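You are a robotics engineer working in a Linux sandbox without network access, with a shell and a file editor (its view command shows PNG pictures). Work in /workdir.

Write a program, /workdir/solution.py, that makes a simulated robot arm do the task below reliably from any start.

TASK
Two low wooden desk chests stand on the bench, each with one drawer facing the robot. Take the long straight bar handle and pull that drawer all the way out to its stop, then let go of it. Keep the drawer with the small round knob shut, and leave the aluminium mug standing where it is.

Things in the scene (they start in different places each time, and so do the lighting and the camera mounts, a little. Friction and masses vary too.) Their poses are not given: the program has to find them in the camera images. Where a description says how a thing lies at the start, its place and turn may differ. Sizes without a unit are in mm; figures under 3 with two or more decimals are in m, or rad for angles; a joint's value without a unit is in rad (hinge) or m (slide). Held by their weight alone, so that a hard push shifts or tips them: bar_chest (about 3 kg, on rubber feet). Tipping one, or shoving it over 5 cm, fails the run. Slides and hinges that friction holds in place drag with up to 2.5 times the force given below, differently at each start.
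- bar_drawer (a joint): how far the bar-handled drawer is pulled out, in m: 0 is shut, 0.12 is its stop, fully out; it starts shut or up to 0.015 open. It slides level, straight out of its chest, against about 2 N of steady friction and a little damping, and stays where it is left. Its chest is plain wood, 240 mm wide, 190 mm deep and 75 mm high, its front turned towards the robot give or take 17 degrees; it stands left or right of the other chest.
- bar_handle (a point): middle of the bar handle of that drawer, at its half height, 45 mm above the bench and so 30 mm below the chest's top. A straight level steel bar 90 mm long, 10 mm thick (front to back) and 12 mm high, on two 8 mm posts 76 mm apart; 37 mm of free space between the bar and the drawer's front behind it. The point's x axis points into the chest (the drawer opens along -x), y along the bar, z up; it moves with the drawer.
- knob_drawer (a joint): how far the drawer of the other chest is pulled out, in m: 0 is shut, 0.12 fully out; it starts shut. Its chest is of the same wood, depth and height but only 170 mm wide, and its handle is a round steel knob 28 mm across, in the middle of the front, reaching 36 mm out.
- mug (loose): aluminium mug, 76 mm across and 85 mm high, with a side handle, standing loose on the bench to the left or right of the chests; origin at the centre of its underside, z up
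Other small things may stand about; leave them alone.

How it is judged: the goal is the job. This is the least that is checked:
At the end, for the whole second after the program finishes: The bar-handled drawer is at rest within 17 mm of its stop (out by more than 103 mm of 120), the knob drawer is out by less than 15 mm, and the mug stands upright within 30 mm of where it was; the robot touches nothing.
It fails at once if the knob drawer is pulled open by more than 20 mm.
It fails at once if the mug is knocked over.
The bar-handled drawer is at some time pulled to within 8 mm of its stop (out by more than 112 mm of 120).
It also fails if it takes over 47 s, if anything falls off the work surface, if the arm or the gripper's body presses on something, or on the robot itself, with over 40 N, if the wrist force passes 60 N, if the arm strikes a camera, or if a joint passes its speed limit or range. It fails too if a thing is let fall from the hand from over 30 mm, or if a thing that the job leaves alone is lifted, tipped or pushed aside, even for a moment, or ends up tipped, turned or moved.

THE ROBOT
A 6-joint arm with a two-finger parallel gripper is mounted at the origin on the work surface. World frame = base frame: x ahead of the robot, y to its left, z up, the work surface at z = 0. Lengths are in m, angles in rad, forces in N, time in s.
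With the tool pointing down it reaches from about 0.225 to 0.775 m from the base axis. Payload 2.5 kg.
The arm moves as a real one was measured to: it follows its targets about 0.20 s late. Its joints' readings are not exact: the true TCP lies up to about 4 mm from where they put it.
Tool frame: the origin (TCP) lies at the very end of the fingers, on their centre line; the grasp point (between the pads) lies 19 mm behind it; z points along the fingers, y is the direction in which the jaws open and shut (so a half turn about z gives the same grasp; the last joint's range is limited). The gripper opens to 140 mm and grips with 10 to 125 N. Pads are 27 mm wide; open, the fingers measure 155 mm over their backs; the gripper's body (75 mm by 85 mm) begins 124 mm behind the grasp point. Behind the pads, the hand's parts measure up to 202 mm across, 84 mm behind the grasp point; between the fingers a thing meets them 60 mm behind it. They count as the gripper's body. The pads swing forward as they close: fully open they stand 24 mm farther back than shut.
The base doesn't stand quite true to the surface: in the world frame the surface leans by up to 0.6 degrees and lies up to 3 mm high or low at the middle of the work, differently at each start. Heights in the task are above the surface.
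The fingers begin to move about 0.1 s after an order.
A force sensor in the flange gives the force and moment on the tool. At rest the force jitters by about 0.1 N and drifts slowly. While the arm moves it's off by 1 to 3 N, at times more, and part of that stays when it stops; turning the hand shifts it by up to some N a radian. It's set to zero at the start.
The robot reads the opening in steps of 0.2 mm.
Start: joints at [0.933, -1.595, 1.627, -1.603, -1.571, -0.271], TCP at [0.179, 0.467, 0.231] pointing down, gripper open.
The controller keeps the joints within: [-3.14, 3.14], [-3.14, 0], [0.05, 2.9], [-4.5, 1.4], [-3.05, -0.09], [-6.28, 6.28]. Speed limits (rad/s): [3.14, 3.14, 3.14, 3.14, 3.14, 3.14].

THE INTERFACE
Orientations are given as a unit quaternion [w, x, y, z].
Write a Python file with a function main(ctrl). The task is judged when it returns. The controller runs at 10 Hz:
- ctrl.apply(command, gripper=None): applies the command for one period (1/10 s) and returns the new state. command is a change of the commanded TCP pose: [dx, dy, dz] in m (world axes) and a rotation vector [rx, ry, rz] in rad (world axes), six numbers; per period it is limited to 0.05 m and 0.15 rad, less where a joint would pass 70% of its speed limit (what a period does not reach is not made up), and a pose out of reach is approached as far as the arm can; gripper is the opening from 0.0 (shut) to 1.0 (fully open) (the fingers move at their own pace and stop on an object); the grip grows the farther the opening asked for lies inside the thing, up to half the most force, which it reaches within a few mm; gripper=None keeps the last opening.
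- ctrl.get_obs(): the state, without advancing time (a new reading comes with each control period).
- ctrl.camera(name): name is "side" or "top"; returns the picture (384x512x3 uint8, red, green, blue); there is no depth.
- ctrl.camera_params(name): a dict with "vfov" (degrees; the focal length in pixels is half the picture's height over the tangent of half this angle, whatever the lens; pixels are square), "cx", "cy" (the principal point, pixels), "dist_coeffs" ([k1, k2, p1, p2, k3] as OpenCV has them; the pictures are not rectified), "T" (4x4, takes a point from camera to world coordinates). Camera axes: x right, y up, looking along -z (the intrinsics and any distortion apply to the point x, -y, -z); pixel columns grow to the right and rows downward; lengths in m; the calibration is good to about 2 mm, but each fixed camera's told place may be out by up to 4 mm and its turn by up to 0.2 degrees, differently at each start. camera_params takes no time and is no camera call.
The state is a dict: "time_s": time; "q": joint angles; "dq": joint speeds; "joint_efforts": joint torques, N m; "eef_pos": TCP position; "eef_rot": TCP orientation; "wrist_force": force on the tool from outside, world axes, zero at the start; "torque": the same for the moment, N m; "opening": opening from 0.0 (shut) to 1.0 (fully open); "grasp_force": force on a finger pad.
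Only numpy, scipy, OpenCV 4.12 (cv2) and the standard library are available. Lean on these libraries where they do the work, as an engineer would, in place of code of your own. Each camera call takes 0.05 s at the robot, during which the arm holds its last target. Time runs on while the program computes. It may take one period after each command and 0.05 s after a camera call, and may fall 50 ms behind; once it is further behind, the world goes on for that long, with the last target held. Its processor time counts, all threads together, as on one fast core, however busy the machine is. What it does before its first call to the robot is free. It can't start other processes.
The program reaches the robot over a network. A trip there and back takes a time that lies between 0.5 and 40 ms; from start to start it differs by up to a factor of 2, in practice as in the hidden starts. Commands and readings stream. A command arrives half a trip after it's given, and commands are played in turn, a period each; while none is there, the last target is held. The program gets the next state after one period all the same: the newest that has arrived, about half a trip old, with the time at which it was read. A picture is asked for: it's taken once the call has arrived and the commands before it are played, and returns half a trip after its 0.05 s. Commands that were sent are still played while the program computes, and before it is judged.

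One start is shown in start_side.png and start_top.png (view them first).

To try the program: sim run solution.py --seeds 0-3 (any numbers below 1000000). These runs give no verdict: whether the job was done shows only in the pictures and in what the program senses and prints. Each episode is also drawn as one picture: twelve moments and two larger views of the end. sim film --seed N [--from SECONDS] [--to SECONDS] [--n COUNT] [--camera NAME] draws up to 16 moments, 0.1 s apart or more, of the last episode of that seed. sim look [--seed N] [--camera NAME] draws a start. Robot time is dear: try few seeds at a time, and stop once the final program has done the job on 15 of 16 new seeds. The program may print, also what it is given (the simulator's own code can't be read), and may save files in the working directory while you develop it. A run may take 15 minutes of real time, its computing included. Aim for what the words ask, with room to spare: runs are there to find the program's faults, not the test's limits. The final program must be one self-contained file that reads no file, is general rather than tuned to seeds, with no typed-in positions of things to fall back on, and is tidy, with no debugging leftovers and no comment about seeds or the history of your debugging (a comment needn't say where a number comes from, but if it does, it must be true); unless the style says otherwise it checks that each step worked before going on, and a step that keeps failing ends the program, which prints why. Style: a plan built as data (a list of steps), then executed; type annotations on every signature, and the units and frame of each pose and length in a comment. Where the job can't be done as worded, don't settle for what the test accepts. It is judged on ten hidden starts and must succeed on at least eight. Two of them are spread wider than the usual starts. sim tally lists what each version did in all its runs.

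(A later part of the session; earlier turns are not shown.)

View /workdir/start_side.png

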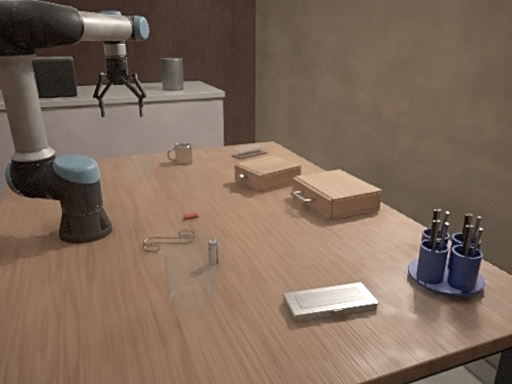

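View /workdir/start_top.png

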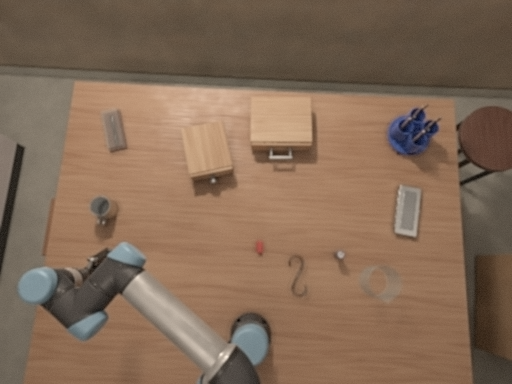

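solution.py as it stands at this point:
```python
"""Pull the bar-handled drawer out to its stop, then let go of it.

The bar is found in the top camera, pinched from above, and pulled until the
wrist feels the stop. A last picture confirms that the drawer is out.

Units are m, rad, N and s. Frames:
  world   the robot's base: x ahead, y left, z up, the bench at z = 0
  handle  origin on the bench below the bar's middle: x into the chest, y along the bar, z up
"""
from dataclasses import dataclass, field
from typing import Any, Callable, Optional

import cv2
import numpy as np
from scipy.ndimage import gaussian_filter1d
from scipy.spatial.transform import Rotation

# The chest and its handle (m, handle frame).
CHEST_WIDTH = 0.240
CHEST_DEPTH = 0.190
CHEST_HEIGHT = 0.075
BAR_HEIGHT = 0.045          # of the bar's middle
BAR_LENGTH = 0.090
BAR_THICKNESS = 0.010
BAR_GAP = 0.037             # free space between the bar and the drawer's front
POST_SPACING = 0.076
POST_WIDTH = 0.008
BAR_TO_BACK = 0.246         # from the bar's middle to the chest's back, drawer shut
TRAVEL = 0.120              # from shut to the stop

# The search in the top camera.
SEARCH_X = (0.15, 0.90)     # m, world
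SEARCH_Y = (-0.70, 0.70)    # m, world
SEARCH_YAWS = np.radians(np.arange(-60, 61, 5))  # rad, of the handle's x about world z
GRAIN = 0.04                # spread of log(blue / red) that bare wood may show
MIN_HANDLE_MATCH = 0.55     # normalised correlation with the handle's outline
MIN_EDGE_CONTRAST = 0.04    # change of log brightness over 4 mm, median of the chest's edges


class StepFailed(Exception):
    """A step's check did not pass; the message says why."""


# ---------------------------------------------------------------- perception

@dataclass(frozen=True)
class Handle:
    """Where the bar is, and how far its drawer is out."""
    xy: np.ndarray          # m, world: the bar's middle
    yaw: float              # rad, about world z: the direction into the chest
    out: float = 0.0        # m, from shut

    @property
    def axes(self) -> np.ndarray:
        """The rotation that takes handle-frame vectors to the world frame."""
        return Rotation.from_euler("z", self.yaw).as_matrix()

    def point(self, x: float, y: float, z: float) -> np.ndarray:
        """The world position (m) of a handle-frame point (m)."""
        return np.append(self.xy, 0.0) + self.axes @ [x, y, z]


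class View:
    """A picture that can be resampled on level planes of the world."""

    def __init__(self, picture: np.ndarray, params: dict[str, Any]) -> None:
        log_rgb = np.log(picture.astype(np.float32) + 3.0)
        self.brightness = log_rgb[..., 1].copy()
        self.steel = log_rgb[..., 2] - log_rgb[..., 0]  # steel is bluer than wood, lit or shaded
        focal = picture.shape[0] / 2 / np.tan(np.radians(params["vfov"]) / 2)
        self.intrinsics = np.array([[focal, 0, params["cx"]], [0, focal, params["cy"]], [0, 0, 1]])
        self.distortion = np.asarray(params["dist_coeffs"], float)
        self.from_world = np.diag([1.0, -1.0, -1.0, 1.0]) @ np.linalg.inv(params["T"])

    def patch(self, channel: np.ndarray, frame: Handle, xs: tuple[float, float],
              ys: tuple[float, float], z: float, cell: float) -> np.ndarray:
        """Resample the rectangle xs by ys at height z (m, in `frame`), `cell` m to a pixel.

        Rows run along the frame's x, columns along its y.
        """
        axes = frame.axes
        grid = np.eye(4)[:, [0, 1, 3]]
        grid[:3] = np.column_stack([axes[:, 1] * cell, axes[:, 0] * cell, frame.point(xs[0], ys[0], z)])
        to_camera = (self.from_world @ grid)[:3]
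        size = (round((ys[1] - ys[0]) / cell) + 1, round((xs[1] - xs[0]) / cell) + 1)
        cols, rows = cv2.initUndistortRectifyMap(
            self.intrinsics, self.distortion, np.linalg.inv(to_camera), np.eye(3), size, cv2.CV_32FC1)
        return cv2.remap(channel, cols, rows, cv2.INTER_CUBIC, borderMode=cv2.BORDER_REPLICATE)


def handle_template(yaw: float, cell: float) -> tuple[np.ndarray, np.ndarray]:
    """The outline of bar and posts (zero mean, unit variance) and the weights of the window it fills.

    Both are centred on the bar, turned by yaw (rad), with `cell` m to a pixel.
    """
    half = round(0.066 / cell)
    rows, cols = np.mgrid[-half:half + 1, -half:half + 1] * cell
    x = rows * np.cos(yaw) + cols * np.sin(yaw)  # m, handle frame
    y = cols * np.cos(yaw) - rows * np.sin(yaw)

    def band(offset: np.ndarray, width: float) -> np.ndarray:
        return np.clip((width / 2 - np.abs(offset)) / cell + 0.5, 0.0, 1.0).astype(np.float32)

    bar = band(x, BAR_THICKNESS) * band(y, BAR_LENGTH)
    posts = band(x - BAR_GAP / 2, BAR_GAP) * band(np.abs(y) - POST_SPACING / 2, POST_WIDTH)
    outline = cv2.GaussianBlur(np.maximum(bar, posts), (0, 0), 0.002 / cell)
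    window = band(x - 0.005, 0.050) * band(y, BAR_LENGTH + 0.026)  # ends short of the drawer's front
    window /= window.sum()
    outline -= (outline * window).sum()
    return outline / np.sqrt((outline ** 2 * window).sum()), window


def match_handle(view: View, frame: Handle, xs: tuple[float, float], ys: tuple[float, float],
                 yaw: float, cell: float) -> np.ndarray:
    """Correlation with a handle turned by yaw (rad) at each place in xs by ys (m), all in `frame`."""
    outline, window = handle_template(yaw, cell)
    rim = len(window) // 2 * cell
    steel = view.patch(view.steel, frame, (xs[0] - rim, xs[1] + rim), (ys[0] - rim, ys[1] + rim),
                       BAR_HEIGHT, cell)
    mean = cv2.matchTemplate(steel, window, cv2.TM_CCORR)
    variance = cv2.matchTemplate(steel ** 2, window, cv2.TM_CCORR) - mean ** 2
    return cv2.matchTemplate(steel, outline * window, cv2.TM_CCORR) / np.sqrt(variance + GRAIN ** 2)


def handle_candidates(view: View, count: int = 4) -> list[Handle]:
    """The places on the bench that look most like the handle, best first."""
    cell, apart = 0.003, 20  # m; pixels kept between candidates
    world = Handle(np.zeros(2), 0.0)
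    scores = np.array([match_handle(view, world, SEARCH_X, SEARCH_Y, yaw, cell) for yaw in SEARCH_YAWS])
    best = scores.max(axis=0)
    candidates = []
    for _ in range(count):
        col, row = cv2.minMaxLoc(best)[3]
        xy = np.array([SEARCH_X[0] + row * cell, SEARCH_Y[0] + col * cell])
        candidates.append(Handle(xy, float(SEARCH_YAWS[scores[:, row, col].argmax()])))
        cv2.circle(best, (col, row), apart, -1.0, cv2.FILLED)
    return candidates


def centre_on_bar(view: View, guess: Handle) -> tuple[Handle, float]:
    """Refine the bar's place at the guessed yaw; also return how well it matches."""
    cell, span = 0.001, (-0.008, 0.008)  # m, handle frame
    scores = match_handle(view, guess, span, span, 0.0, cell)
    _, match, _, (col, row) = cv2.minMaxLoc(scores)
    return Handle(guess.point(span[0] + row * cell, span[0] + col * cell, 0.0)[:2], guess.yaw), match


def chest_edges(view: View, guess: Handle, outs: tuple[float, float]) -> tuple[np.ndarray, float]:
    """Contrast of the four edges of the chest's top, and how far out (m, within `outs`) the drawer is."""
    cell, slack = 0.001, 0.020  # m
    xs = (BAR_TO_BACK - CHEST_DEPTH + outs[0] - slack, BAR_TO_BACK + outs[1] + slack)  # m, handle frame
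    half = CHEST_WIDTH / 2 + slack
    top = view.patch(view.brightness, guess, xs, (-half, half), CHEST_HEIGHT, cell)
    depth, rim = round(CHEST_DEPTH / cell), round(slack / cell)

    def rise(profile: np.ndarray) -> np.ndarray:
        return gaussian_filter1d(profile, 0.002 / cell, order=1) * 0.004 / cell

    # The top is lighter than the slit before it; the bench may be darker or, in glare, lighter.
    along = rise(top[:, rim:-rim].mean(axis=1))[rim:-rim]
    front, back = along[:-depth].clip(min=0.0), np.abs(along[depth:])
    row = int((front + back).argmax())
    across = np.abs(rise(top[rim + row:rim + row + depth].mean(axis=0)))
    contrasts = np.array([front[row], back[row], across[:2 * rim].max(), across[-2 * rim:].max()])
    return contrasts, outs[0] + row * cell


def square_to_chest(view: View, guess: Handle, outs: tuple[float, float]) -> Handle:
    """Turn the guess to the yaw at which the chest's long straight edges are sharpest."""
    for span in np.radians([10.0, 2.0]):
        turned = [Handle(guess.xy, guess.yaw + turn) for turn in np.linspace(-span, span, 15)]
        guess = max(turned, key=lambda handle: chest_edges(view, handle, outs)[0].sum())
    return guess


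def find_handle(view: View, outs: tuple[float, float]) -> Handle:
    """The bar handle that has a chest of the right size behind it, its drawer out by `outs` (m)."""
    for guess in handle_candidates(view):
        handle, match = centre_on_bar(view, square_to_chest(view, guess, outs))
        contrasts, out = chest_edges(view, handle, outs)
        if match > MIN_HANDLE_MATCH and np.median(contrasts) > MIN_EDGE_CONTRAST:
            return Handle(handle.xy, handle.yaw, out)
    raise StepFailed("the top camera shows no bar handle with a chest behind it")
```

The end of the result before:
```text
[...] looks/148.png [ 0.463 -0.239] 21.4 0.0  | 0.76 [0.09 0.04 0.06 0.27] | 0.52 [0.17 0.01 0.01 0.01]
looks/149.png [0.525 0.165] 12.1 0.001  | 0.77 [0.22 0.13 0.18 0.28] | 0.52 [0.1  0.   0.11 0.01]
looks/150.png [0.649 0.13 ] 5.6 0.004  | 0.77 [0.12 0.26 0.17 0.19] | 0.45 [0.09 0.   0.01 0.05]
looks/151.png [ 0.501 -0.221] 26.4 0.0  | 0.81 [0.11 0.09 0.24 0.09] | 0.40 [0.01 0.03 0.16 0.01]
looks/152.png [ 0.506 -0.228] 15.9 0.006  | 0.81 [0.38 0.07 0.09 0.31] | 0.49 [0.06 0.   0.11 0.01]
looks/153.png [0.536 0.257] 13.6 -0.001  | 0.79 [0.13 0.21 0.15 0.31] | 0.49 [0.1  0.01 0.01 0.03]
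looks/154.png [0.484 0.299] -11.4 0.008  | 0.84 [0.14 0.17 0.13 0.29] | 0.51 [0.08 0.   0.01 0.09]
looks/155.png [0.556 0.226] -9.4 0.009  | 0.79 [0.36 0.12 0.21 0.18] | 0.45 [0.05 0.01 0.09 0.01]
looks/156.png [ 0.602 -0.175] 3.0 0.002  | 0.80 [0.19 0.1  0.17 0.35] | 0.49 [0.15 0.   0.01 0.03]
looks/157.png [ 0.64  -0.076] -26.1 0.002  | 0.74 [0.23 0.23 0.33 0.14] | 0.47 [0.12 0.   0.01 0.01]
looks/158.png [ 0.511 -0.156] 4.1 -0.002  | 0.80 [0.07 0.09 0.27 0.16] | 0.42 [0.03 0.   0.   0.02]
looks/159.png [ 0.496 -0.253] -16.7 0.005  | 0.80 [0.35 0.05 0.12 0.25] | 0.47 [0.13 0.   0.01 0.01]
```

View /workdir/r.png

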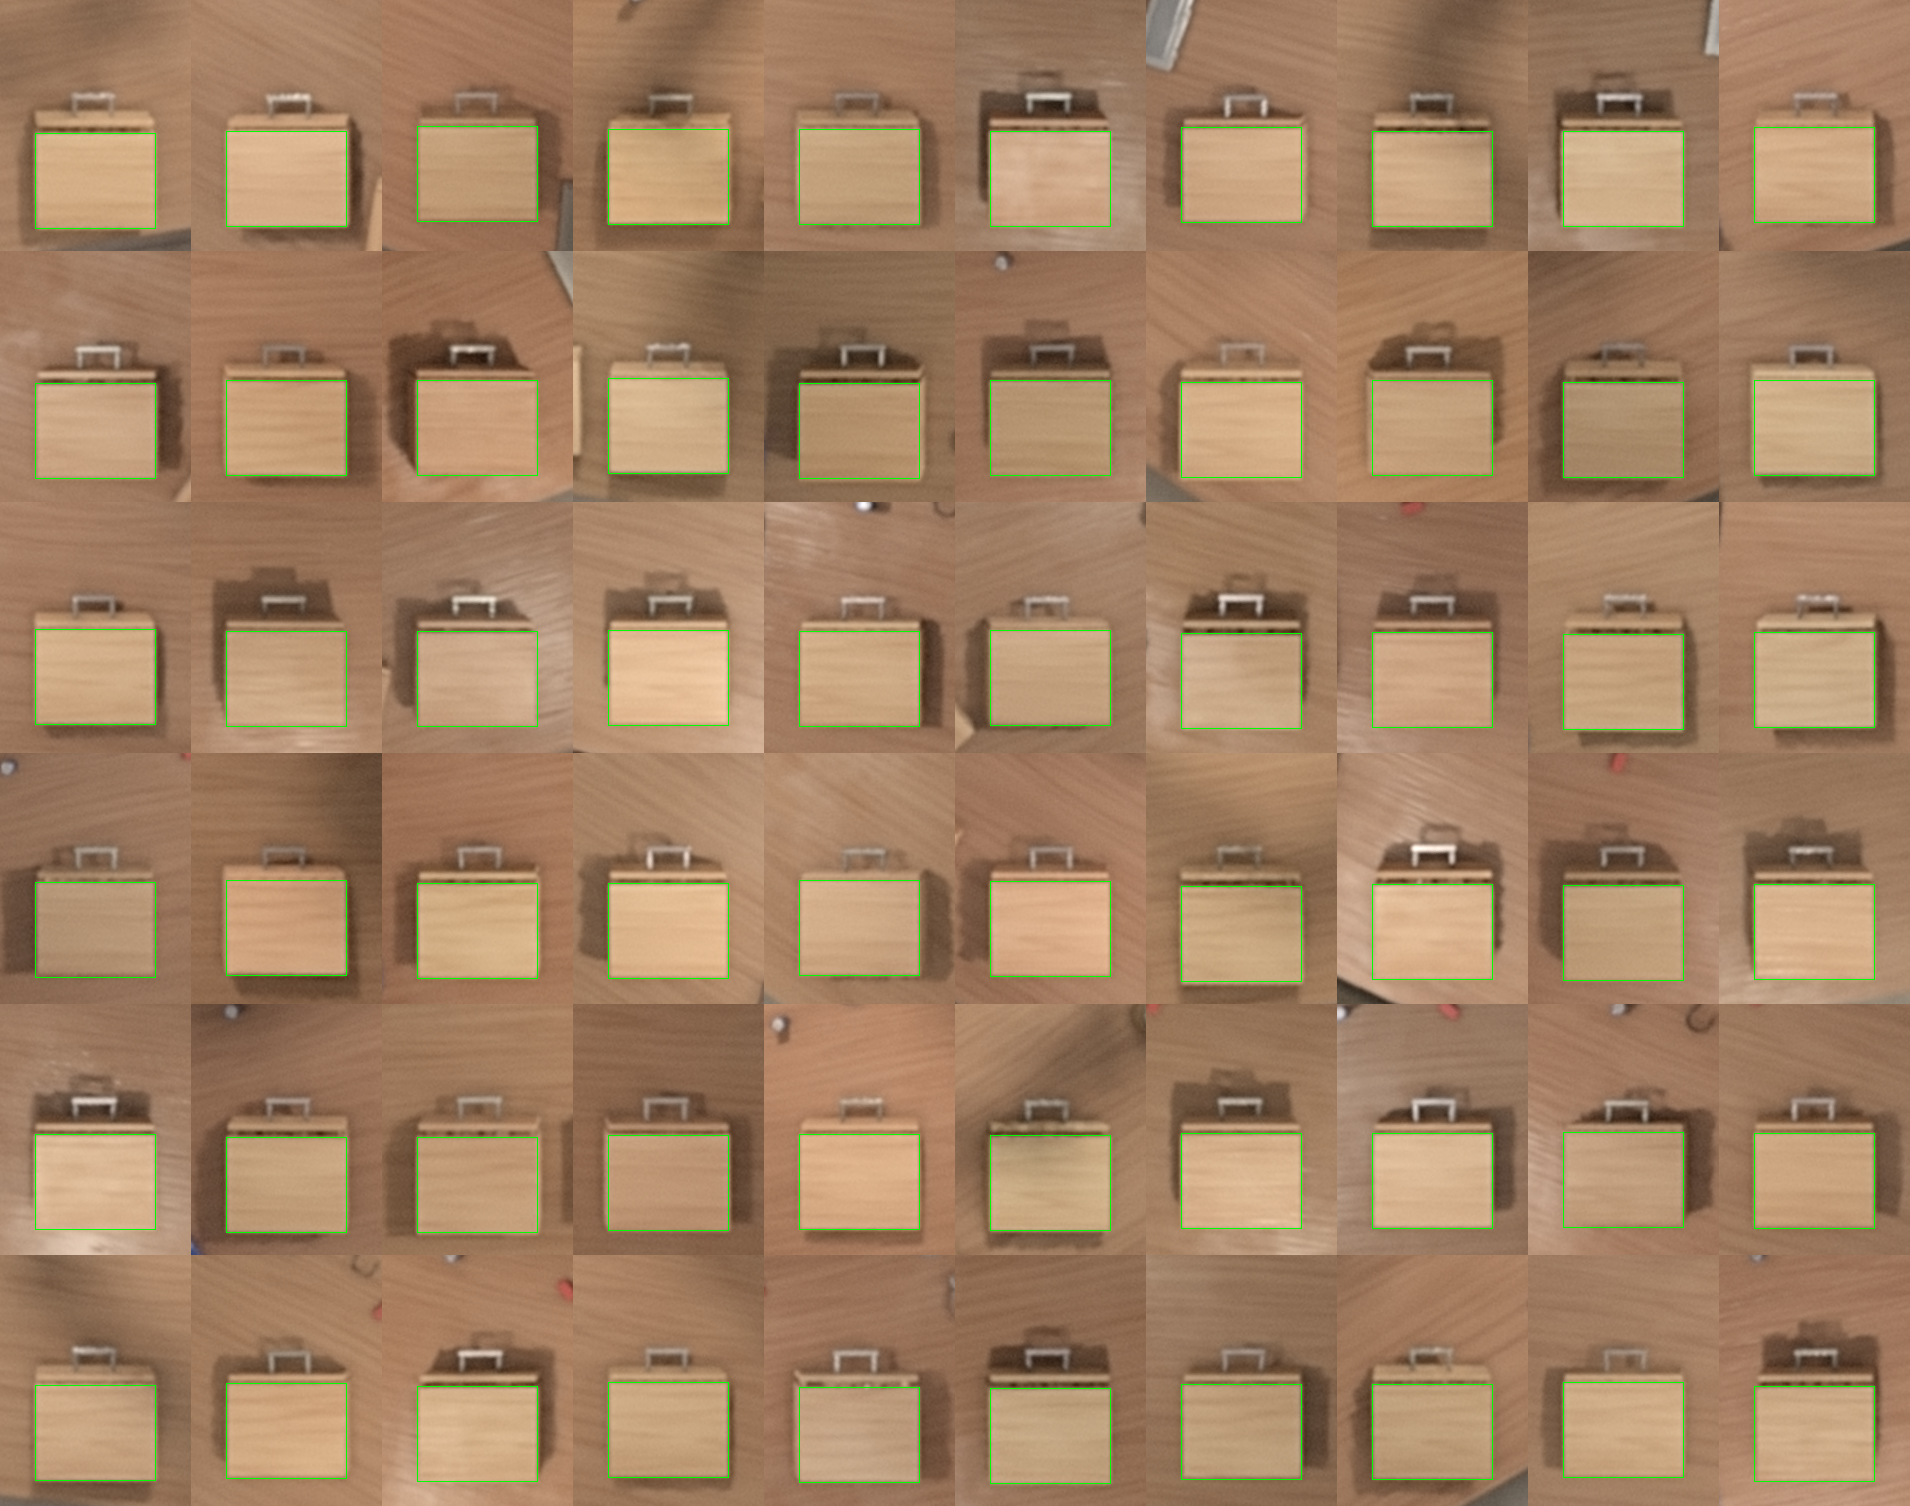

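```bash
cd /workdir; python3 - <<'E'
s=open("solution.py").read()
a=s.index("def find_handle")
s=s[:a]+'''def find_handle(view: View, earlier: Optional[Handle]) -> Handle:
    """The bar handle that has a chest of the right size behind it; `earlier` is its last sighting."""
    for guess in handle_candidates(view):
        expected = START_OUT / 2 if earlier is None else earlier.out_at(guess.xy)  # m
        outs = (expected - 0.018, expected + 0.018)
        handle, match = centre_on_bar(view, square_to_chest(view, guess, outs))
        contrasts, out = chest_edges(view, handle, outs)
        if match > MIN_HANDLE_MATCH and np.median(contrasts) > MIN_EDGE_CONTRAST:
            return Handle(handle.xy, handle.yaw, out)
    raise StepFailed("the top camera shows no bar handle with a chest behind it")


# ---------------------------------------------------------------- the arm

class Arm:
    """The controller, with a record of the commanded pose and a zero for the wrist force."""

    def __init__(self, ctrl: Any) -> None:
        self.ctrl = ctrl
        self.state = ctrl.get_obs()
        self.target = self.position         # m, world: the commanded TCP position
        self.target_turn = self.turn        # world: the commanded TCP orientation
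        self.force_zero = np.zeros(3)       # N, world

    @property
    def position(self) -> np.ndarray:
        """The measured TCP position (m, world)."""
        return np.array(self.state["eef_pos"])

    @property
    def turn(self) -> Rotation:
        """The measured TCP orientation (world)."""
        return Rotation.from_quat(self.state["eef_rot"], scalar_first=True)

    @property
    def force(self) -> np.ndarray:
        """The force on the tool since the last tare (N, world)."""
        return self.state["wrist_force"] - self.force_zero

    @property
    def jaws(self) -> float:
        """The distance between the pads (m)."""
        return self.state["opening"] * JAWS_FULL

    def tick(self, shift: np.ndarray, spin: Optional[np.ndarray] = None,
             jaws: Optional[float] = None) -> None:
        """One period: shift (m) and spin (rad) the target in world axes, and set the jaws (m)."""
        spin = np.zeros(3) if spin is None else spin
        opening = None if jaws is None else jaws / JAWS_FULL
        self.state = self.ctrl.apply(np.concatenate([shift, spin]), gripper=opening)
        self.target = self.target + shift
        self.target_turn = Rotation.from_rotvec(spin) * self.target_turn

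    def hold(self, seconds: float, jaws: Optional[float] = None) -> None:
        """Keep the target where it is, setting the jaws (m) if asked."""
        for _ in range(round(seconds / PERIOD)):
            self.tick(np.zeros(3), jaws=jaws)

    def tare(self) -> None:
        """Take the force of the next few periods as zero."""
        readings = []
        for _ in range(3):
            self.hold(PERIOD)
            readings.append(self.state["wrist_force"])
        self.force_zero = np.mean(readings, axis=0)

    def move(self, position: np.ndarray, turn: Optional[Rotation] = None,
             speed: float = TRAVEL_SPEED, jaws: Optional[float] = None) -> None:
        """Move smoothly and straight to a TCP pose (m, world) at up to `speed` (m/s); check arrival."""
        turn = self.target_turn if turn is None else turn
        shift, spin = position - self.target, (turn * self.target_turn.inv()).as_rotvec()
        seconds = np.pi / 2 * max(np.linalg.norm(shift) / speed, np.linalg.norm(spin) / TURN_SPEED, 0.2)
        phases = np.linspace(0.0, np.pi, int(np.ceil(seconds / PERIOD)) + 1)
        for share in np.diff(-np.cos(phases) / 2):
            self.tick(share * shift, share * spin, jaws)
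        for _ in range(round(1.0 / PERIOD)):
            self.hold(PERIOD)
            miss = np.linalg.norm(position - self.position)
            if miss < 0.001 and (turn * self.turn.inv()).magnitude() < 0.01:
                return
        self.target, self.target_turn = self.position, self.turn
        raise StepFailed(f"the arm stopped {miss * 1000:.0f} mm from its goal")

    def look(self) -> View:
        """The mean of a few pictures from the top camera."""
        pictures = [self.ctrl.camera("top") for _ in range(3)]
        return View(np.mean(pictures, axis=0), self.ctrl.camera_params("top"))


def give_way(force: np.ndarray) -> np.ndarray:
    """One period's shift (m) that yields to a force (N) beyond the sensor's error, in the same axes."""
    excess = force - np.clip(force, -FORCE_ERROR, FORCE_ERROR)
    return np.clip(excess * COMPLIANCE, -0.001, 0.001)


# ---------------------------------------------------------------- the steps

@dataclass
class Job:
    """What the steps share."""
    arm: Arm
    handle: Optional[Handle] = None     # the latest sighting
    aim: float = 0.0                    # m, handle x: correction learnt from a blocked descent


def locate(job: Job) -> None:
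    """Find the bar and the direction its drawer slides in."""
    job.handle = find_handle(job.arm.look(), job.handle)


def hover(job: Job) -> None:
    """Bring the narrowed jaws just above the chest's top, one on each side of the bar."""
    arm, handle = job.arm, job.handle
    down = Rotation.from_euler("xz", [np.pi, handle.yaw + np.pi / 2])  # tool y along handle x
    arm.move(handle.point(job.aim, 0.0, TRAVEL_Z), down, jaws=JAWS_STRADDLE)
    arm.move(handle.point(job.aim, 0.0, HOVER_Z))
    if abs(arm.jaws - JAWS_STRADDLE) > 0.004:
        raise StepFailed(f"the jaws stand at {arm.jaws * 1000:.0f} mm")


def lower(job: Job) -> None:
    """Lower one finger into the gap behind the bar, stopping at any touch."""
    arm = job.arm
    arm.tare()
    while arm.target[2] > GRASP_Z + 1e-6:
        arm.tick(np.array([0.0, 0.0, max(-LOWER_SPEED * PERIOD, GRASP_Z - arm.target[2])]))
        if np.linalg.norm(arm.force) > TOUCH_FORCE:
            height = arm.position[2]  # m, world
            arm.tick(np.array([0.0, 0.0, height + 0.005 - arm.target[2]]))
            on_chest = height > (CHEST_HEIGHT + BAR_HEIGHT) / 2
            job.aim += -0.010 if on_chest else 0.010
            raise StepFailed(f"a finger touched the {'chest' if on_chest else 'bar'}")
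    arm.hold(0.3)


def grip(job: Job) -> None:
    """Close slowly on the bar, letting the hand centre itself on it."""
    arm, axes = job.arm, job.handle.axes
    arm.tare()
    closing = np.arange(JAWS_STRADDLE, JAWS_GRIP, -CLOSE_SPEED * PERIOD)
    for jaws in np.append(closing, [JAWS_GRIP] * 5):
        arm.tick(axes @ give_way(axes.T @ arm.force), jaws=jaws)
    if abs(arm.jaws - BAR_THICKNESS) > 0.004 or arm.state["grasp_force"] < MIN_GRASP_FORCE:
        raise StepFailed(f"the jaws closed to {arm.jaws * 1000:.0f} mm without holding the bar")


def pull(job: Job) -> None:
    """Draw the bar out, yielding sideways and upward, and creep the last part until the stop is felt."""
    arm, handle = job.arm, job.handle
    speed = 0.0  # m/s
    while True:
        force = handle.axes.T @ arm.force               # N, handle frame
        out = handle.out_at(arm.target[:2]) + job.aim   # m
        if force[0] > STOP_FORCE:
            break
        if arm.state["grasp_force"] < MIN_GRASP_FORCE:
            raise StepFailed("the bar slipped out of the jaws")
        if out > TRAVEL + STOP_WINDOW:
            raise StepFailed("no stop was felt at the end of the drawer's travel")
        speed = min(speed + 0.010, PULL_SPEED) if out < TRAVEL - STOP_WINDOW else CREEP_SPEED
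        arm.tick(handle.axes @ np.append(-speed * PERIOD, give_way(force)[1:]))
    if out < TRAVEL - STOP_WINDOW:
        raise StepFailed(f"the drawer stuck at {out * 1000:.0f} mm")


def ease_off(job: Job) -> None:
    """Give way until the hand no longer strains against the stop."""
    arm, axes = job.arm, job.handle.axes
    for _ in range(round(2.0 / PERIOD)):
        force = axes.T @ arm.force  # N, handle frame
        if force[0] < STOP_FORCE / 2:
            return
        arm.tick(axes @ give_way(force))
    raise StepFailed(f"the hand still strains with {force[0]:.0f} N")


def let_go(job: Job) -> None:
    """Open the jaws clear of the bar, but not as far as the drawer's front."""
    arm = job.arm
    for _ in range(round(1.5 / PERIOD)):
        arm.hold(PERIOD, JAWS_STRADDLE)
        if abs(arm.jaws - JAWS_STRADDLE) < 0.002:
            return
    raise StepFailed(f"the jaws opened to only {arm.jaws * 1000:.0f} mm")


def rise(job: Job) -> None:
    """Lift the fingers straight up to the travelling height."""
    job.arm.move(np.append(job.arm.target[:2], TRAVEL_Z), speed=LIFT_SPEED)


def stand_aside(job: Job) -> None:
    """Swing the arm out of the top camera's view of the chest."""
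    bearing = np.arctan2(job.handle.xy[1], job.handle.xy[0])  # rad, about world z
    bearing -= np.copysign(ASIDE_ANGLE, bearing)
    job.arm.move(np.array([ASIDE_RADIUS * np.cos(bearing), ASIDE_RADIUS * np.sin(bearing), TRAVEL_Z]))


def confirm(job: Job) -> None:
    """See that the drawer stayed at its stop."""
    locate(job)
    if job.handle.out < TRAVEL - 0.007:
        raise StepFailed(f"the drawer is out by only {job.handle.out * 1000:.0f} mm")


# ---------------------------------------------------------------- the plan

Action = Callable[[Job], None]


@dataclass(frozen=True)
class Step:
    """An action that checks itself, and the way back into the plan when it fails."""
    action: Action
    recovery: tuple[Action, ...] = ()       # run after a failure
    resume_at: Optional[Action] = None      # where the plan goes on; the step itself if None


LOOK_AGAIN = (let_go, rise, stand_aside)

PLAN = [
    Step(locate),
    Step(hover),
    Step(lower, recovery=(rise,), resume_at=hover),
    Step(grip, recovery=LOOK_AGAIN, resume_at=locate),
    Step(pull, recovery=LOOK_AGAIN, resume_at=locate),
    Step(ease_off),
    Step(let_go),
    Step(rise),
    Step(stand_aside),
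    Step(confirm, resume_at=locate),
]


def execute(plan: list[Step], job: Job) -> None:
    """Run the steps in order; raise StepFailed when one keeps failing or time runs short."""
    actions = [step.action for step in plan]
    failures = [0] * len(plan)
    index = 0
    while index < len(plan):
        step = plan[index]
        try:
            step.action(job)
            index += 1
        except StepFailed as failure:
            name = step.action.__name__
            print(f"{name} failed: {failure}")
            failures[index] += 1
            for action in step.recovery:
                action(job)
            if failures[index] >= MAX_TRIES:
                raise StepFailed(f"{name} failed {MAX_TRIES} times") from failure
            if job.arm.state["time_s"] > LAST_RETRY:
                raise StepFailed(f"no time is left to try {name} again") from failure
            index = actions.index(step.resume_at or step.action)


def main(ctrl: Any) -> None:
    """Open the bar-handled drawer and say how it went."""
    job = Job(Arm(ctrl))
    try:
        execute(PLAN, job)
    except StepFailed as failure:
        print(f"Giving up: {failure}")
    else:
        print(f"Done: the camera sees the drawer out by {job.handle.out * 1000:.0f} mm")
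'''
s=s.replace("dataclass, field","dataclass")
s=s.replace('''self.axes @ [x, y, z]
''','''self.axes @ [x, y, z]

    def out_at(self, xy: np.ndarray) -> float:
        """How far out (m) the drawer is once its bar has moved to xy (m, world)."""
        return self.out + float((self.xy - xy) @ self.axes[:2, 0])
''')
s=s.replace('''TRAVEL = 0.120              # from shut to the stop
''','''TRAVEL = 0.120              # from shut to the stop
START_OUT = 0.015           # the most the drawer is out at the start
''')
s=s.replace('''

class StepFailed''','''
# TCP heights (m, world).
TRAVEL_Z = 0.200
HOVER_Z = CHEST_HEIGHT + 0.015
GRASP_Z = BAR_HEIGHT - 0.019    # puts the grasp point on the bar

# Distances between the pads (m).
JAWS_FULL = 0.140
JAWS_STRADDLE = 0.040       # the inner finger stands midway between the bar and the drawer's front
JAWS_GRIP = 0.007

# Speeds (m/s; TURN_SPEED in rad/s).
TRAVEL_SPEED = 0.35
LIFT_SPEED = 0.20
LOWER_SPEED = 0.020
CLOSE_SPEED = 0.020
PULL_SPEED = 0.040
CREEP_SPEED = 0.006
TURN_SPEED = 0.8

# Forces (N).
FORCE_ERROR = 3.0           # of the wrist sensor while the arm moves
TOUCH_FORCE = 7.0
STOP_FORCE = 12.0           # more than the slide's drag, less than shifts the chest
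MIN_GRASP_FORCE = 3.0

PERIOD = 0.1                # s
COMPLIANCE = 0.00005        # m per period for each N the hand yields to
STOP_WINDOW = 0.015         # m: how far from its expected place the stop may be met
ASIDE_ANGLE = 1.0           # rad, about world z, from the handle's bearing
ASIDE_RADIUS = 0.42         # m, from the base's axis
MAX_TRIES = 3
LAST_RETRY = 27.0           # s: a later retry would not finish in time


class StepFailed''')
open("solution.py","w").write(s)
E
cat > mkdev.py <<'E'
import sys
s=open("solution.py").read().replace("def main(","def real_main(")
s+='''
import pickle,os,time
class Spy:
    def __init__(s,c): s.c=c;s.log=[];s.pics=[];s.name=""
    def __getattr__(s,n): return getattr(s.c,n)
    def apply(s,cmd,gripper=None):
        o=s.c.apply(cmd,gripper=gripper);s.log.append((s.name,np.array(cmd),o));return o
    def camera(s,n):
        p=s.c.camera(n);s.pics.append(p);return p
def main(ctrl):
    spy=Spy(ctrl);hs=[]
    import sys
    oa=Arm.tick
    def tick(self,*a,**k):
        f=sys._getframe(1)
        while f.f_back.f_code.co_name!="execute": f=f.f_back
        spy.name=f.f_code.co_name; oa(self,*a,**k); spy.log[-1]+=(self.force.copy(),self.target.copy())
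    Arm.tick=tick
    global find_handle
    of=find_handle
    def find_handle(v,e):
        h=of(v,e);print("seen",h.xy.round(4),round(np.degrees(h.yaw),1),round(h.out,4))
        if BIAS is not None and FIRST>len(hs): h=Handle(h.point(BIAS[0],BIAS[1],0)[:2],h.yaw+np.radians(BIAS[2]),h.out)
        hs.append((h.xy,h.yaw,h.out));return h
    real_main(spy)
    os.makedirs("logs",exist_ok=True)
    pickle.dump((spy.log,hs,spy.pics,ctrl.camera_params("top")),open("logs/%d.pkl"%len(os.listdir("logs")),"wb"))
FIRST=1
BIAS=%s
'''.replace("BIAS=%s","BIAS="+(sys.argv[1] if len(sys.argv)>1 else "None"))
open("dev.py","w").write(s)
E
cat > show.py <<'E'
import pickle,sys,numpy as np
from solution import Handle
np.set_printoptions(suppress=True,precision=1,linewidth=150,floatmode="fixed")
log,hs,_,_=pickle.load(open(f"logs/{sys.argv[1]}.pkl","rb"));h=Handle(*hs[0]);A=h.axes
for n,c,o,f,t in log:
    if n in sys.argv[2:]: print(n,f"{o['time_s']:.1f}",A.T@(o["eef_pos"]-h.point(0,0,0))*1e3,A.T@(t-h.point(0,0,0))*1e3,"F",A.T@f,f"j{o['opening']*140:.1f} g{o['grasp_force']:.0f}")
E
python3 mkdev.py; sim run dev.py --seeds 0; python3 show.py 0 lower grip pull ease_off let_go rise
```

```text
seed 0: ran (23.52 s, 0.47 s of it while the program computed)
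  peaks (forces smoothed over 0.04 s; joint_speed as a share of its limit): {'wrist_N': 14.92, 'joint_speed': 0.29}
  printed:
    seen [0.526  0.2778] -9.4 0.0025
    seen [0.4072 0.2971] -9.1 0.1199
    Done: the camera sees the drawer out by 120 mm
seed 0 drawn, picture: /workdir/pics/film_13_0.png
1 run
lower 3.8 [-0.0  0.0 90.2] [ 0.0  0.0 90.0] F [-2.0 -0.3 -0.1] j40.0 g0
lower 3.9 [-0.0  0.0 90.1] [ 0.0  0.0 90.0] F [-2.0 -0.1 -0.2] j40.0 g0
lower 4.0 [-0.0  0.1 90.1] [ 0.0  0.0 90.0] F [-1.9 -0.0  0.1] j40.0 g0
lower 4.1 [-0.0  0.0 90.0] [ 0.0  0.0 88.0] F [-0.2 -0.2  0.0] j40.0 g0
lower 4.2 [ 0.0  0.0 89.5] [ 0.0  0.0 86.0] F [ 0.1 -0.1  0.6] j40.0 g0
lower 4.3 [ 0.0  0.0 88.2] [ 0.0  0.0 84.0] F [-0.1 -0.1 -0.1] j40.0 g0
lower 4.4 [ 0.0  0.0 86.4] [ 0.0  0.0 82.0] F [ 0.2 -0.1  0.1] j40.0 g0
lower 4.5 [ 0.0  0.0 84.5] [ 0.0  0.0 80.0] F [0.0 0.1 0.3] j40.0 g0
lower 4.6 [ 0.0 -0.0 82.5] [ 0.0  0.0 78.0] F [ 0.2 -0.1  0.3] j40.0 g0
lower 4.7 [ 0.0  0.0 80.6] [ 0.0  0.0 76.0] F [-0.0 -0.1  0.3] j40.0 g0
lower 4.8 [ 0.0  0.0 78.6] [ 0.0  0.0 74.0] F [0.0 0.1 0.4] j40.0 g0
lower 4.9 [-0.0  0.0 76.5] [ 0.0  0.0 72.0] F [0.2 0.2 0.3] j40.0 g0
lower 5.0 [ 0.0  0.0 74.6] [ 0.0  0.0 70.0] F [-0.1 -0.4  0.2] j40.0 g0
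lower 5.1 [-0.0  0.0 72.6] [ 0.0  0.0 68.0] F [-0.3 -0.3 -0.3] j40.0 g0
lower 5.2 [ 0.0  0.0 70.5] [ 0.0  0.0 66.0] F [ 0.1 -0.2  0.3] j40.0 g0
lower 5.3 [ 0.0  0.0 68.6] [ 0.0  0.0 64.0] F [0.0 0.0 0.3] j40.0 g0
lower 5.4 [ 0.0  0.0 66.6] [ 0.0  0.0 62.0] F [-0.2 -0.1  0.5] j40.0 g0
lower 5.5 [-0.0  0.0 64.6] [ 0.0  0.0 60.0] F [ 0.2 -0.2  0.1] j40.0 g0
lower 5.6 [-0.0  0.0 62.6] [ 0.0  0.0 58.0] F [-0.2  0.0  0.1] j40.0 g0
lower 5.7 [ 0.0  0.0 60.6] [ 0.0  0.0 56.0] F [ 0.4 -0.0  0.5] j40.0 g0
lower 5.8 [ 0.0  0.0 58.6] [ 0.0  0.0 54.0] F [ 0.4 -0.0  0.2] j40.0 g0
lower 5.9 [ 0.0  0.0 56.6] [ 0.0  0.0 52.0] F [ 0.3 -0.0  0.1] j40.0 g0
lower 6.0 [ 0.0 -0.0 54.6] [ 0.0  0.0 50.0] F [0.2 0.0 0.3] j40.0 g0
lower 6.1 [-0.0  0.0 52.6] [ 0.0  0.0 48.0] F [-0.1  0.1  0.2] j40.0 g0
lower 6.2 [-0.0  0.0 50.5] [ 0.0  0.0 46.0] F [-0.2  0.1  0.0] j40.0 g0
lower 6.3 [ 0.0  0.0 48.6] [ 0.0  0.0 44.0] F [0.1 0.1 0.2] j40.0 g0
lower 6.4 [-0.0  0.0 46.5] [ 0.0  0.0 42.0] F [-0.1  0.1  0.1] j40.0 g0
lower 6.5 [ 0.0  0.1 44.6] [ 0.0  0.0 40.0] F [-0.1 -0.1  0.3] j40.0 g0
lower 6.6 [-0.0  0.0 42.6] [ 0.0  0.0 38.0] F [ 0.1 -0.0  0.4] j40.0 g0
lower 6.7 [-0.0  0.0 40.6] [ 0.0  0.0 36.0] F [-0.1  0.2  0.3] j40.0 g0
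lower 6.8 [ 0.0  0.0 38.6] [ 0.0  0.0 34.0] F [-0.1  0.1  0.1] j40.0 g0
lower 6.9 [ 0.0  0.0 36.6] [ 0.0  0.0 32.0] F [-0.1  0.2  0.3] j40.0 g0
lower 7.0 [ 0.0  0.0 34.6] [ 0.0  0.0 30.0] F [-0.0  0.0  0.3] j40.0 g0
lower 7.1 [-0.0  0.0 32.5] [ 0.0  0.0 28.0] F [-0.0  0.2  0.7] j40.0 g0
lower 7.2 [-0.0  0.0 30.6] [ 0.0  0.0 26.0] F [ 0.4  0.4 -0.1] j40.0 g0
lower 7.3 [-0.0  0.0 28.6] [ 0.0  0.0 26.0] F [ 0.4 -0.3  0.1] j40.0 g0
lower 7.4 [-0.0 -0.0 27.1] [ 0.0  0.0 26.0] F [-0.0 -0.0 -0.1] j40.0 g0
lower 7.5 [-0.0  0.0 26.4] [ 0.0  0.0 26.0] F [0.3 0.6 0.2] j40.0 g0
grip 7.6 [-0.0  0.0 26.2] [ 0.0  0.0 26.0] F [0.4 0.2 0.2] j40.0 g0
grip 7.7 [ 0.0  0.0 26.1] [ 0.0  0.0 26.0] F [0.3 0.2 0.2] j40.0 g0
grip 7.8 [-0.0  0.0 26.0] [ 0.0  0.0 26.0] F [0.4 0.2 0.2] j40.0 g0
grip 7.9 [ 0.0  0.0 26.0] [ 0.0  0.0 26.0] F [-0.0  0.2 -0.0] j40.0 g0
grip 8.0 [-0.0  0.0 26.0] [ 0.0  0.0 26.0] F [-0.2  0.1 -0.1] j40.0 g0
grip 8.1 [-0.0  0.0 26.0] [ 0.0  0.0 26.0] F [ 0.0 -0.0  0.2] j38.0 g0
grip 8.2 [-0.0  0.0 26.0] [ 0.0  0.0 26.0] F [-0.1  0.0  0.1] j36.0 g0
grip 8.3 [ 0.0  0.0 26.0] [ 0.0  0.0 26.0] F [-0.1  0.1  0.2] j34.0 g0
grip 8.4 [ 0.0  0.0 26.0] [ 0.0  0.0 26.0] F [-0.2  0.1 -0.0] j32.0 g0
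grip 8.5 [-0.0 -0.0 26.0] [ 0.0  0.0 26.0] F [0.1 0.0 0.1] j30.0 g0
grip 8.6 [ 0.0  0.0 26.0] [ 0.0  0.0 26.0] F [-0.2 -0.1 -0.1] j28.1 g0
grip 8.7 [ 0.0  0.0 26.0] [ 0.0  0.0 26.0] F [-0.1 -0.2  0.1] j26.1 g0
grip 8.8 [ 0.0  0.0 26.0] [ 0.0  0.0 26.0] F [ 0.0 -0.0  0.1] j24.1 g0
grip 8.9 [-0.0 -0.0 26.0] [ 0.0  0.0 26.0] F [ 0.2 -0.0 -0.1] j22.1 g0
grip 9.0 [-0.0  0.0 26.0] [ 0.0  0.0 26.0] F [-0.0  0.1  0.0] j20.1 g0
grip 9.1 [ 0.0  0.0 26.0] [ 0.0  0.0 26.0] F [-0.1  0.2  0.1] j18.1 g0
grip 9.2 [-0.1 -0.0 26.0] [ 0.0  0.0 26.0] F [-2.2 -0.5  1.5] j16.1 g1
grip 9.3 [-0.2  0.1 26.0] [ 0.0  0.0 26.0] F [-2.1 -0.1  1.1] j14.1 g1
grip 9.4 [-0.3  0.1 26.0] [ 0.0  0.0 26.0] F [-3.1 -0.2  1.6] j12.1 g1
grip 9.5 [-0.9  0.1 25.9] [-0.0 -0.0 26.0] F [-10.2  -1.8   6.9] j10.1 g5
grip 9.6 [-1.1  0.1 26.0] [-0.4 -0.0 26.2] F [-11.4  -2.6   8.6] j9.0 g28
grip 9.7 [-1.1  0.2 26.1] [-0.8 -0.0 26.5] F [-10.7  -2.1   7.3] j8.6 g41
grip 9.8 [-1.3  0.2 26.1] [-1.2  0.0 26.7] F [-6.9 -0.9  3.2] j8.6 g41
grip 9.9 [-1.3  0.1 26.2] [-1.4  0.0 26.7] F [-2.8  0.7 -1.9] j8.6 g41
grip 10.0 [-1.4  0.2 26.3] [-1.4  0.0 26.7] F [ 0.1  1.5 -5.1] j8.6 g41
pull 10.1 [-1.5  0.1 26.3] [-2.4  0.0 26.6] F [ 1.9  2.2 -6.7] j8.6 g40
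pull 10.2 [-1.7  0.1 26.3] [-4.4  0.0 26.4] F [ 2.2  2.2 -6.3] j8.6 g40
pull 10.3 [-2.6  0.1 26.2] [-7.4  0.0 26.3] F [ 2.4  2.0 -5.6] j8.6 g41
pull 10.4 [-4.3  0.1 26.2] [-11.4   0.0  26.1] F [ 2.3  2.4 -4.3] j8.6 g41
pull 10.5 [-7.1  0.1 26.1] [-15.4   0.0  26.1] F [ 2.8  1.7 -3.8] j8.6 g41
pull 10.6 [-10.5   0.1  26.1] [-19.4  -0.0  26.0] F [ 2.7  0.9 -3.1] j8.6 g41
pull 10.7 [-14.2   0.1  26.1] [-23.4  -0.0  26.0] F [ 2.6  1.1 -2.5] j8.6 g41
pull 10.8 [-18.1   0.1  26.1] [-27.4  -0.0  26.0] F [ 2.5  1.2 -2.6] j8.6 g41
pull 10.9 [-22.1   0.1  26.1] [-31.4  -0.0  26.0] F [ 2.7  1.1 -2.9] j8.6 g41
pull 11.0 [-26.1   0.1  26.0] [-35.4  -0.0  26.0] F [ 2.6  1.2 -2.6] j8.6 g41
pull 11.1 [-30.1   0.2  26.1] [-39.4  -0.0  26.0] F [ 1.8  1.1 -2.6] j8.6 g41
pull 11.2 [-34.1   0.1  26.1] [-43.4  -0.0  26.0] F [ 2.3  1.5 -3.2] j8.6 g41
pull 11.3 [-38.1   0.1  26.0] [-47.4  -0.0  26.0] F [ 2.2  1.7 -3.4] j8.6 g41
pull 11.4 [-42.1   0.1  26.0] [-51.4  -0.0  26.0] F [ 2.5  1.2 -3.7] j8.6 g41
pull 11.5 [-46.1   0.1  26.0] [-55.4  -0.0  25.9] F [ 2.6  1.4 -3.4] j8.6 g41
pull 11.6 [-50.1   0.2  26.0] [-59.4  -0.0  25.9] F [ 2.2  1.2 -2.4] j8.6 g41
pull 11.7 [-54.1   0.1  26.0] [-63.4  -0.0  25.9] F [ 2.8  0.9 -3.0] j8.6 g41
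pull 11.8 [-58.1   0.2  26.0] [-67.4  -0.0  25.9] F [ 2.4  1.1 -3.0] j8.6 g41
pull 11.9 [-62.1   0.1  25.9] [-71.4  -0.0  25.9] F [ 2.9  1.8 -3.1] j8.6 g41
pull 12.0 [-66.1   0.2  25.9] [-75.4  -0.0  25.9] F [ 2.4  1.4 -3.3] j8.6 g41
pull 12.1 [-70.1   0.2  26.0] [-79.4  -0.0  25.9] F [ 2.7  1.5 -3.5] j8.6 g41
pull 12.2 [-74.1   0.2  25.9] [-83.4  -0.0  25.9] F [ 2.4  1.9 -3.4] j8.6 g41
pull 12.3 [-78.1   0.2  25.9] [-87.4  -0.0  25.9] F [ 2.4  1.8 -3.1] j8.6 g41
pull 12.4 [-82.1   0.2  25.9] [-91.4  -0.0  25.9] F [ 2.1  2.0 -3.1] j8.6 g41
pull 12.5 [-86.2   0.1  25.8] [-95.4  -0.0  25.8] F [ 2.5  1.8 -3.1] j8.6 g41
pull 12.6 [-90.2   0.2  25.9] [-99.4  -0.0  25.8] F [ 2.3  1.8 -3.0] j8.6 g41
pull 12.7 [-94.1   0.2  25.8] [-103.4   -0.0   25.8] F [ 2.5  1.6 -3.0] j8.6 g41
pull 12.8 [-98.1   0.2  25.8] [-104.0   -0.0   25.8] F [ 2.2  1.6 -3.1] j8.6 g41
pull 12.9 [-101.2    0.2   25.9] [-104.6   -0.0   25.8] F [ 2.1  1.5 -2.9] j8.6 g41
pull 13.0 [-102.9    0.2   25.9] [-105.2   -0.0   25.8] F [ 2.4  1.7 -2.6] j8.6 g41
pull 13.1 [-104.0    0.2   25.9] [-105.8   -0.0   25.8] F [ 2.5  1.7 -2.7] j8.6 g41
pull 13.2 [-104.7    0.2   25.9] [-106.4   -0.0   25.8] F [ 2.2  1.8 -2.8] j8.6 g41
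pull 13.3 [-105.4    0.2   25.9] [-107.0   -0.0   25.8] F [ 2.0  1.8 -2.7] j8.6 g41
pull 13.4 [-106.0    0.2   25.8] [-107.6   -0.0   25.8] F [ 1.7  2.0 -2.8] j8.6 g41
pull 13.5 [-106.7    0.2   25.9] [-108.2   -0.0   25.8] F [ 1.8  2.0 -2.7] j8.6 g41
pull 13.6 [-107.2    0.2   25.9] [-108.8   -0.0   25.8] F [ 2.2  1.6 -3.1] j8.6 g41
pull 13.7 [-107.8    0.2   25.9] [-109.4   -0.0   25.8] F [ 2.4  1.8 -2.8] j8.6 g41
pull 13.8 [-108.5    0.2   25.8] [-110.0   -0.0   25.8] F [ 2.2  1.8 -2.9] j8.6 g41
pull 13.9 [-109.0    0.2   25.9] [-110.6   -0.0   25.8] F [ 1.8  2.0 -2.8] j8.6 g41
pull 14.0 [-109.6    0.2   25.9] [-111.2   -0.0   25.8] F [ 2.0  2.3 -2.8] j8.6 g41
pull 14.1 [-110.3    0.2   25.8] [-111.8   -0.0   25.8] F [ 2.2  2.1 -3.1] j8.6 g41
pull 14.2 [-110.9    0.2   25.9] [-112.4   -0.0   25.8] F [ 2.2  2.1 -2.7] j8.6 g41
pull 14.3 [-111.4    0.2   25.9] [-113.0   -0.0   25.8] F [ 2.0  1.9 -2.8] j8.6 g41
pull 14.4 [-112.1    0.2   25.8] [-113.6   -0.0   25.8] F [ 2.3  2.0 -3.0] j8.6 g41
pull 14.5 [-112.7    0.2   25.9] [-114.2   -0.0   25.8] F [ 2.2  1.7 -2.9] j8.6 g41
pull 14.6 [-113.2    0.2   25.9] [-114.8   -0.0   25.8] F [ 2.2  1.6 -3.2] j8.6 g41
pull 14.7 [-113.8    0.2   25.9] [-115.4   -0.0   25.8] F [ 2.2  1.8 -3.3] j8.6 g41
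pull 14.8 [-114.5    0.2   25.9] [-116.0   -0.0   25.8] F [ 2.2  1.8 -3.1] j8.6 g41
pull 14.9 [-115.0    0.2   25.9] [-116.6   -0.0   25.8] F [ 2.2  1.6 -2.9] j8.6 g41
pull 15.0 [-115.6    0.2   25.9] [-117.2   -0.0   25.8] F [ 2.0  1.9 -3.0] j8.6 g41
pull 15.1 [-116.3    0.2   25.8] [-117.8   -0.0   25.8] F [ 1.9  2.0 -2.8] j8.6 g41
pull 15.2 [-116.8    0.2   25.8] [-118.4   -0.0   25.8] F [ 2.4  2.0 -2.7] j8.6 g41
pull 15.3 [-117.4    0.2   25.8] [-119.0   -0.0   25.8] F [ 2.1  1.8 -2.9] j8.6 g41
pull 15.4 [-118.1    0.2   25.8] [-119.6   -0.0   25.8] F [ 2.1  1.8 -2.8] j8.6 g41
pull 15.5 [-118.6    0.2   25.9] [-120.2   -0.0   25.8] F [ 2.1  1.7 -2.8] j8.6 g41
pull 15.6 [-119.2    0.2   25.8] [-120.8   -0.0   25.8] F [ 2.6  1.8 -3.0] j8.6 g41
pull 15.7 [-119.8    0.2   25.8] [-121.4   -0.0   25.8] F [ 2.7  2.0 -2.9] j8.6 g41
pull 15.8 [-120.4    0.2   25.9] [-122.0   -0.0   25.8] F [ 2.3  2.2 -3.1] j8.6 g41
pull 15.9 [-121.0    0.2   25.9] [-122.6   -0.0   25.8] F [ 2.2  2.4 -3.1] j8.6 g41
pull 16.0 [-121.7    0.2   25.8] [-123.2   -0.0   25.8] F [ 2.3  1.9 -2.9] j8.6 g41
pull 16.1 [-121.8    0.2   25.9] [-123.8   -0.0   25.8] F [ 7.9  3.1 -6.8] j8.6 g41
pull 16.2 [-122.1    0.1   25.9] [-124.4    0.0   25.6] F [10.0  1.8 -7.8] j8.6 g40
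pull 16.3 [-122.5   -0.1   25.9] [-125.0    0.0   25.4] F [10.9  0.9 -7.5] j8.6 g41
pull 16.4 [-123.0   -0.1   25.9] [-125.6    0.0   25.1] F [11.2  0.4 -6.4] j8.6 g41
pull 16.5 [-123.4   -0.0   25.8] [-126.2    0.0   25.0] F [12.1  0.3 -4.9] j8.6 g41
ease_off 16.6 [-123.8   -0.0   25.7] [-125.7    0.0   24.9] F [12.6  0.5 -3.5] j8.6 g41
ease_off 16.7 [-123.9   -0.0   25.7] [-125.2    0.0   24.8] F [12.9 -0.0 -2.4] j8.6 g41
ease_off 16.8 [-123.9   -0.0   25.6] [-124.7    0.0   24.8] F [11.0 -0.5 -0.3] j8.6 g41
ease_off 16.9 [-123.8   -0.0   25.6] [-124.3    0.0   24.8] F [ 7.6 -1.6  2.5] j8.6 g42
ease_off 17.0 [-123.7   -0.0   25.5] [-124.1    0.0   24.8] F [ 4.2 -2.5  5.4] j8.6 g42
let_go 17.1 [-123.7   -0.0   25.4] [-124.1    0.0   24.8] F [ 1.7 -2.6  7.3] j8.6 g42
let_go 17.2 [-124.1    0.0   25.1] [-124.1    0.0   24.8] F [-0.3 -0.2 -0.2] j20.5 g0
let_go 17.3 [-124.1    0.0   24.9] [-124.1    0.0   24.8] F [-0.0 -0.3 -0.1] j39.8 g0
rise 17.4 [-124.1    0.0   24.9] [-124.1    0.0   27.0] F [-0.1 -0.4 -0.3] j40.0 g0
rise 17.5 [-124.1   -0.0   25.4] [-124.1    0.0   33.5] F [-0.1 -0.3 -0.5] j40.0 g0
rise 17.6 [-124.2   -0.0   28.0] [-124.1    0.0   43.9] F [-0.0 -0.0 -1.2] j40.0 g0
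rise 17.7 [-124.2   -0.0   33.8] [-124.1    0.0   57.8] F [-1.0 -0.3 -0.8] j40.0 g0
rise 17.8 [-124.1    0.0   43.1] [-124.1    0.0   74.4] F [-0.2  0.2 -0.8] j40.0 g0
rise 17.9 [-124.0    0.1   55.7] [-124.1    0.0   92.9] F [-0.4  0.2 -0.3] j40.0 g0
rise 18.0 [-123.8    0.2   71.2] [-124.1    0.0  112.4] F [-0.4 -0.1 -0.6] j40.0 g0
rise 18.1 [-123.7    0.3   88.7] [-124.1    0.0  131.9] F [-1.2 -0.6 -0.4] j40.0 g0
rise 18.2 [-123.6    0.4  107.4] [-124.1    0.0  150.4] F [-1.0 -1.0 -1.1] j40.0 g0
rise 18.3 [-123.5    0.4  126.3] [-124.1    0.0  167.0] F [-0.5 -0.4  0.1] j40.0 g0
rise 18.4 [-123.5    0.4  144.6] [-124.1    0.0  180.9] F [-0.8  0.2  0.0] j40.0 g0
rise 18.5 [-123.6    0.3  161.2] [-124.1    0.0  191.3] F [-0.7 -0.0  0.4] j40.0 g0
rise 18.6 [-123.7    0.3  175.4] [-124.1    0.0  197.8] F [-0.8  0.1  0.1] j40.0 g0
rise 18.7 [-123.8    0.2  186.5] [-124.1    0.0  200.0] F [-0.4 -0.4  0.6] j40.0 g0
rise 18.8 [-123.9    0.2  193.8] [-124.1    0.0  200.0] F [-0.7  0.1 -0.2] j40.0 g0
rise 18.9 [-124.0    0.1  197.6] [-124.1    0.0  200.0] F [ 0.1 -0.4  0.0] j40.0 g0
rise 19.0 [-124.0    0.1  199.1] [-124.1    0.0  200.0] F [-0.3 -0.4 -0.4] j40.0 g0
```

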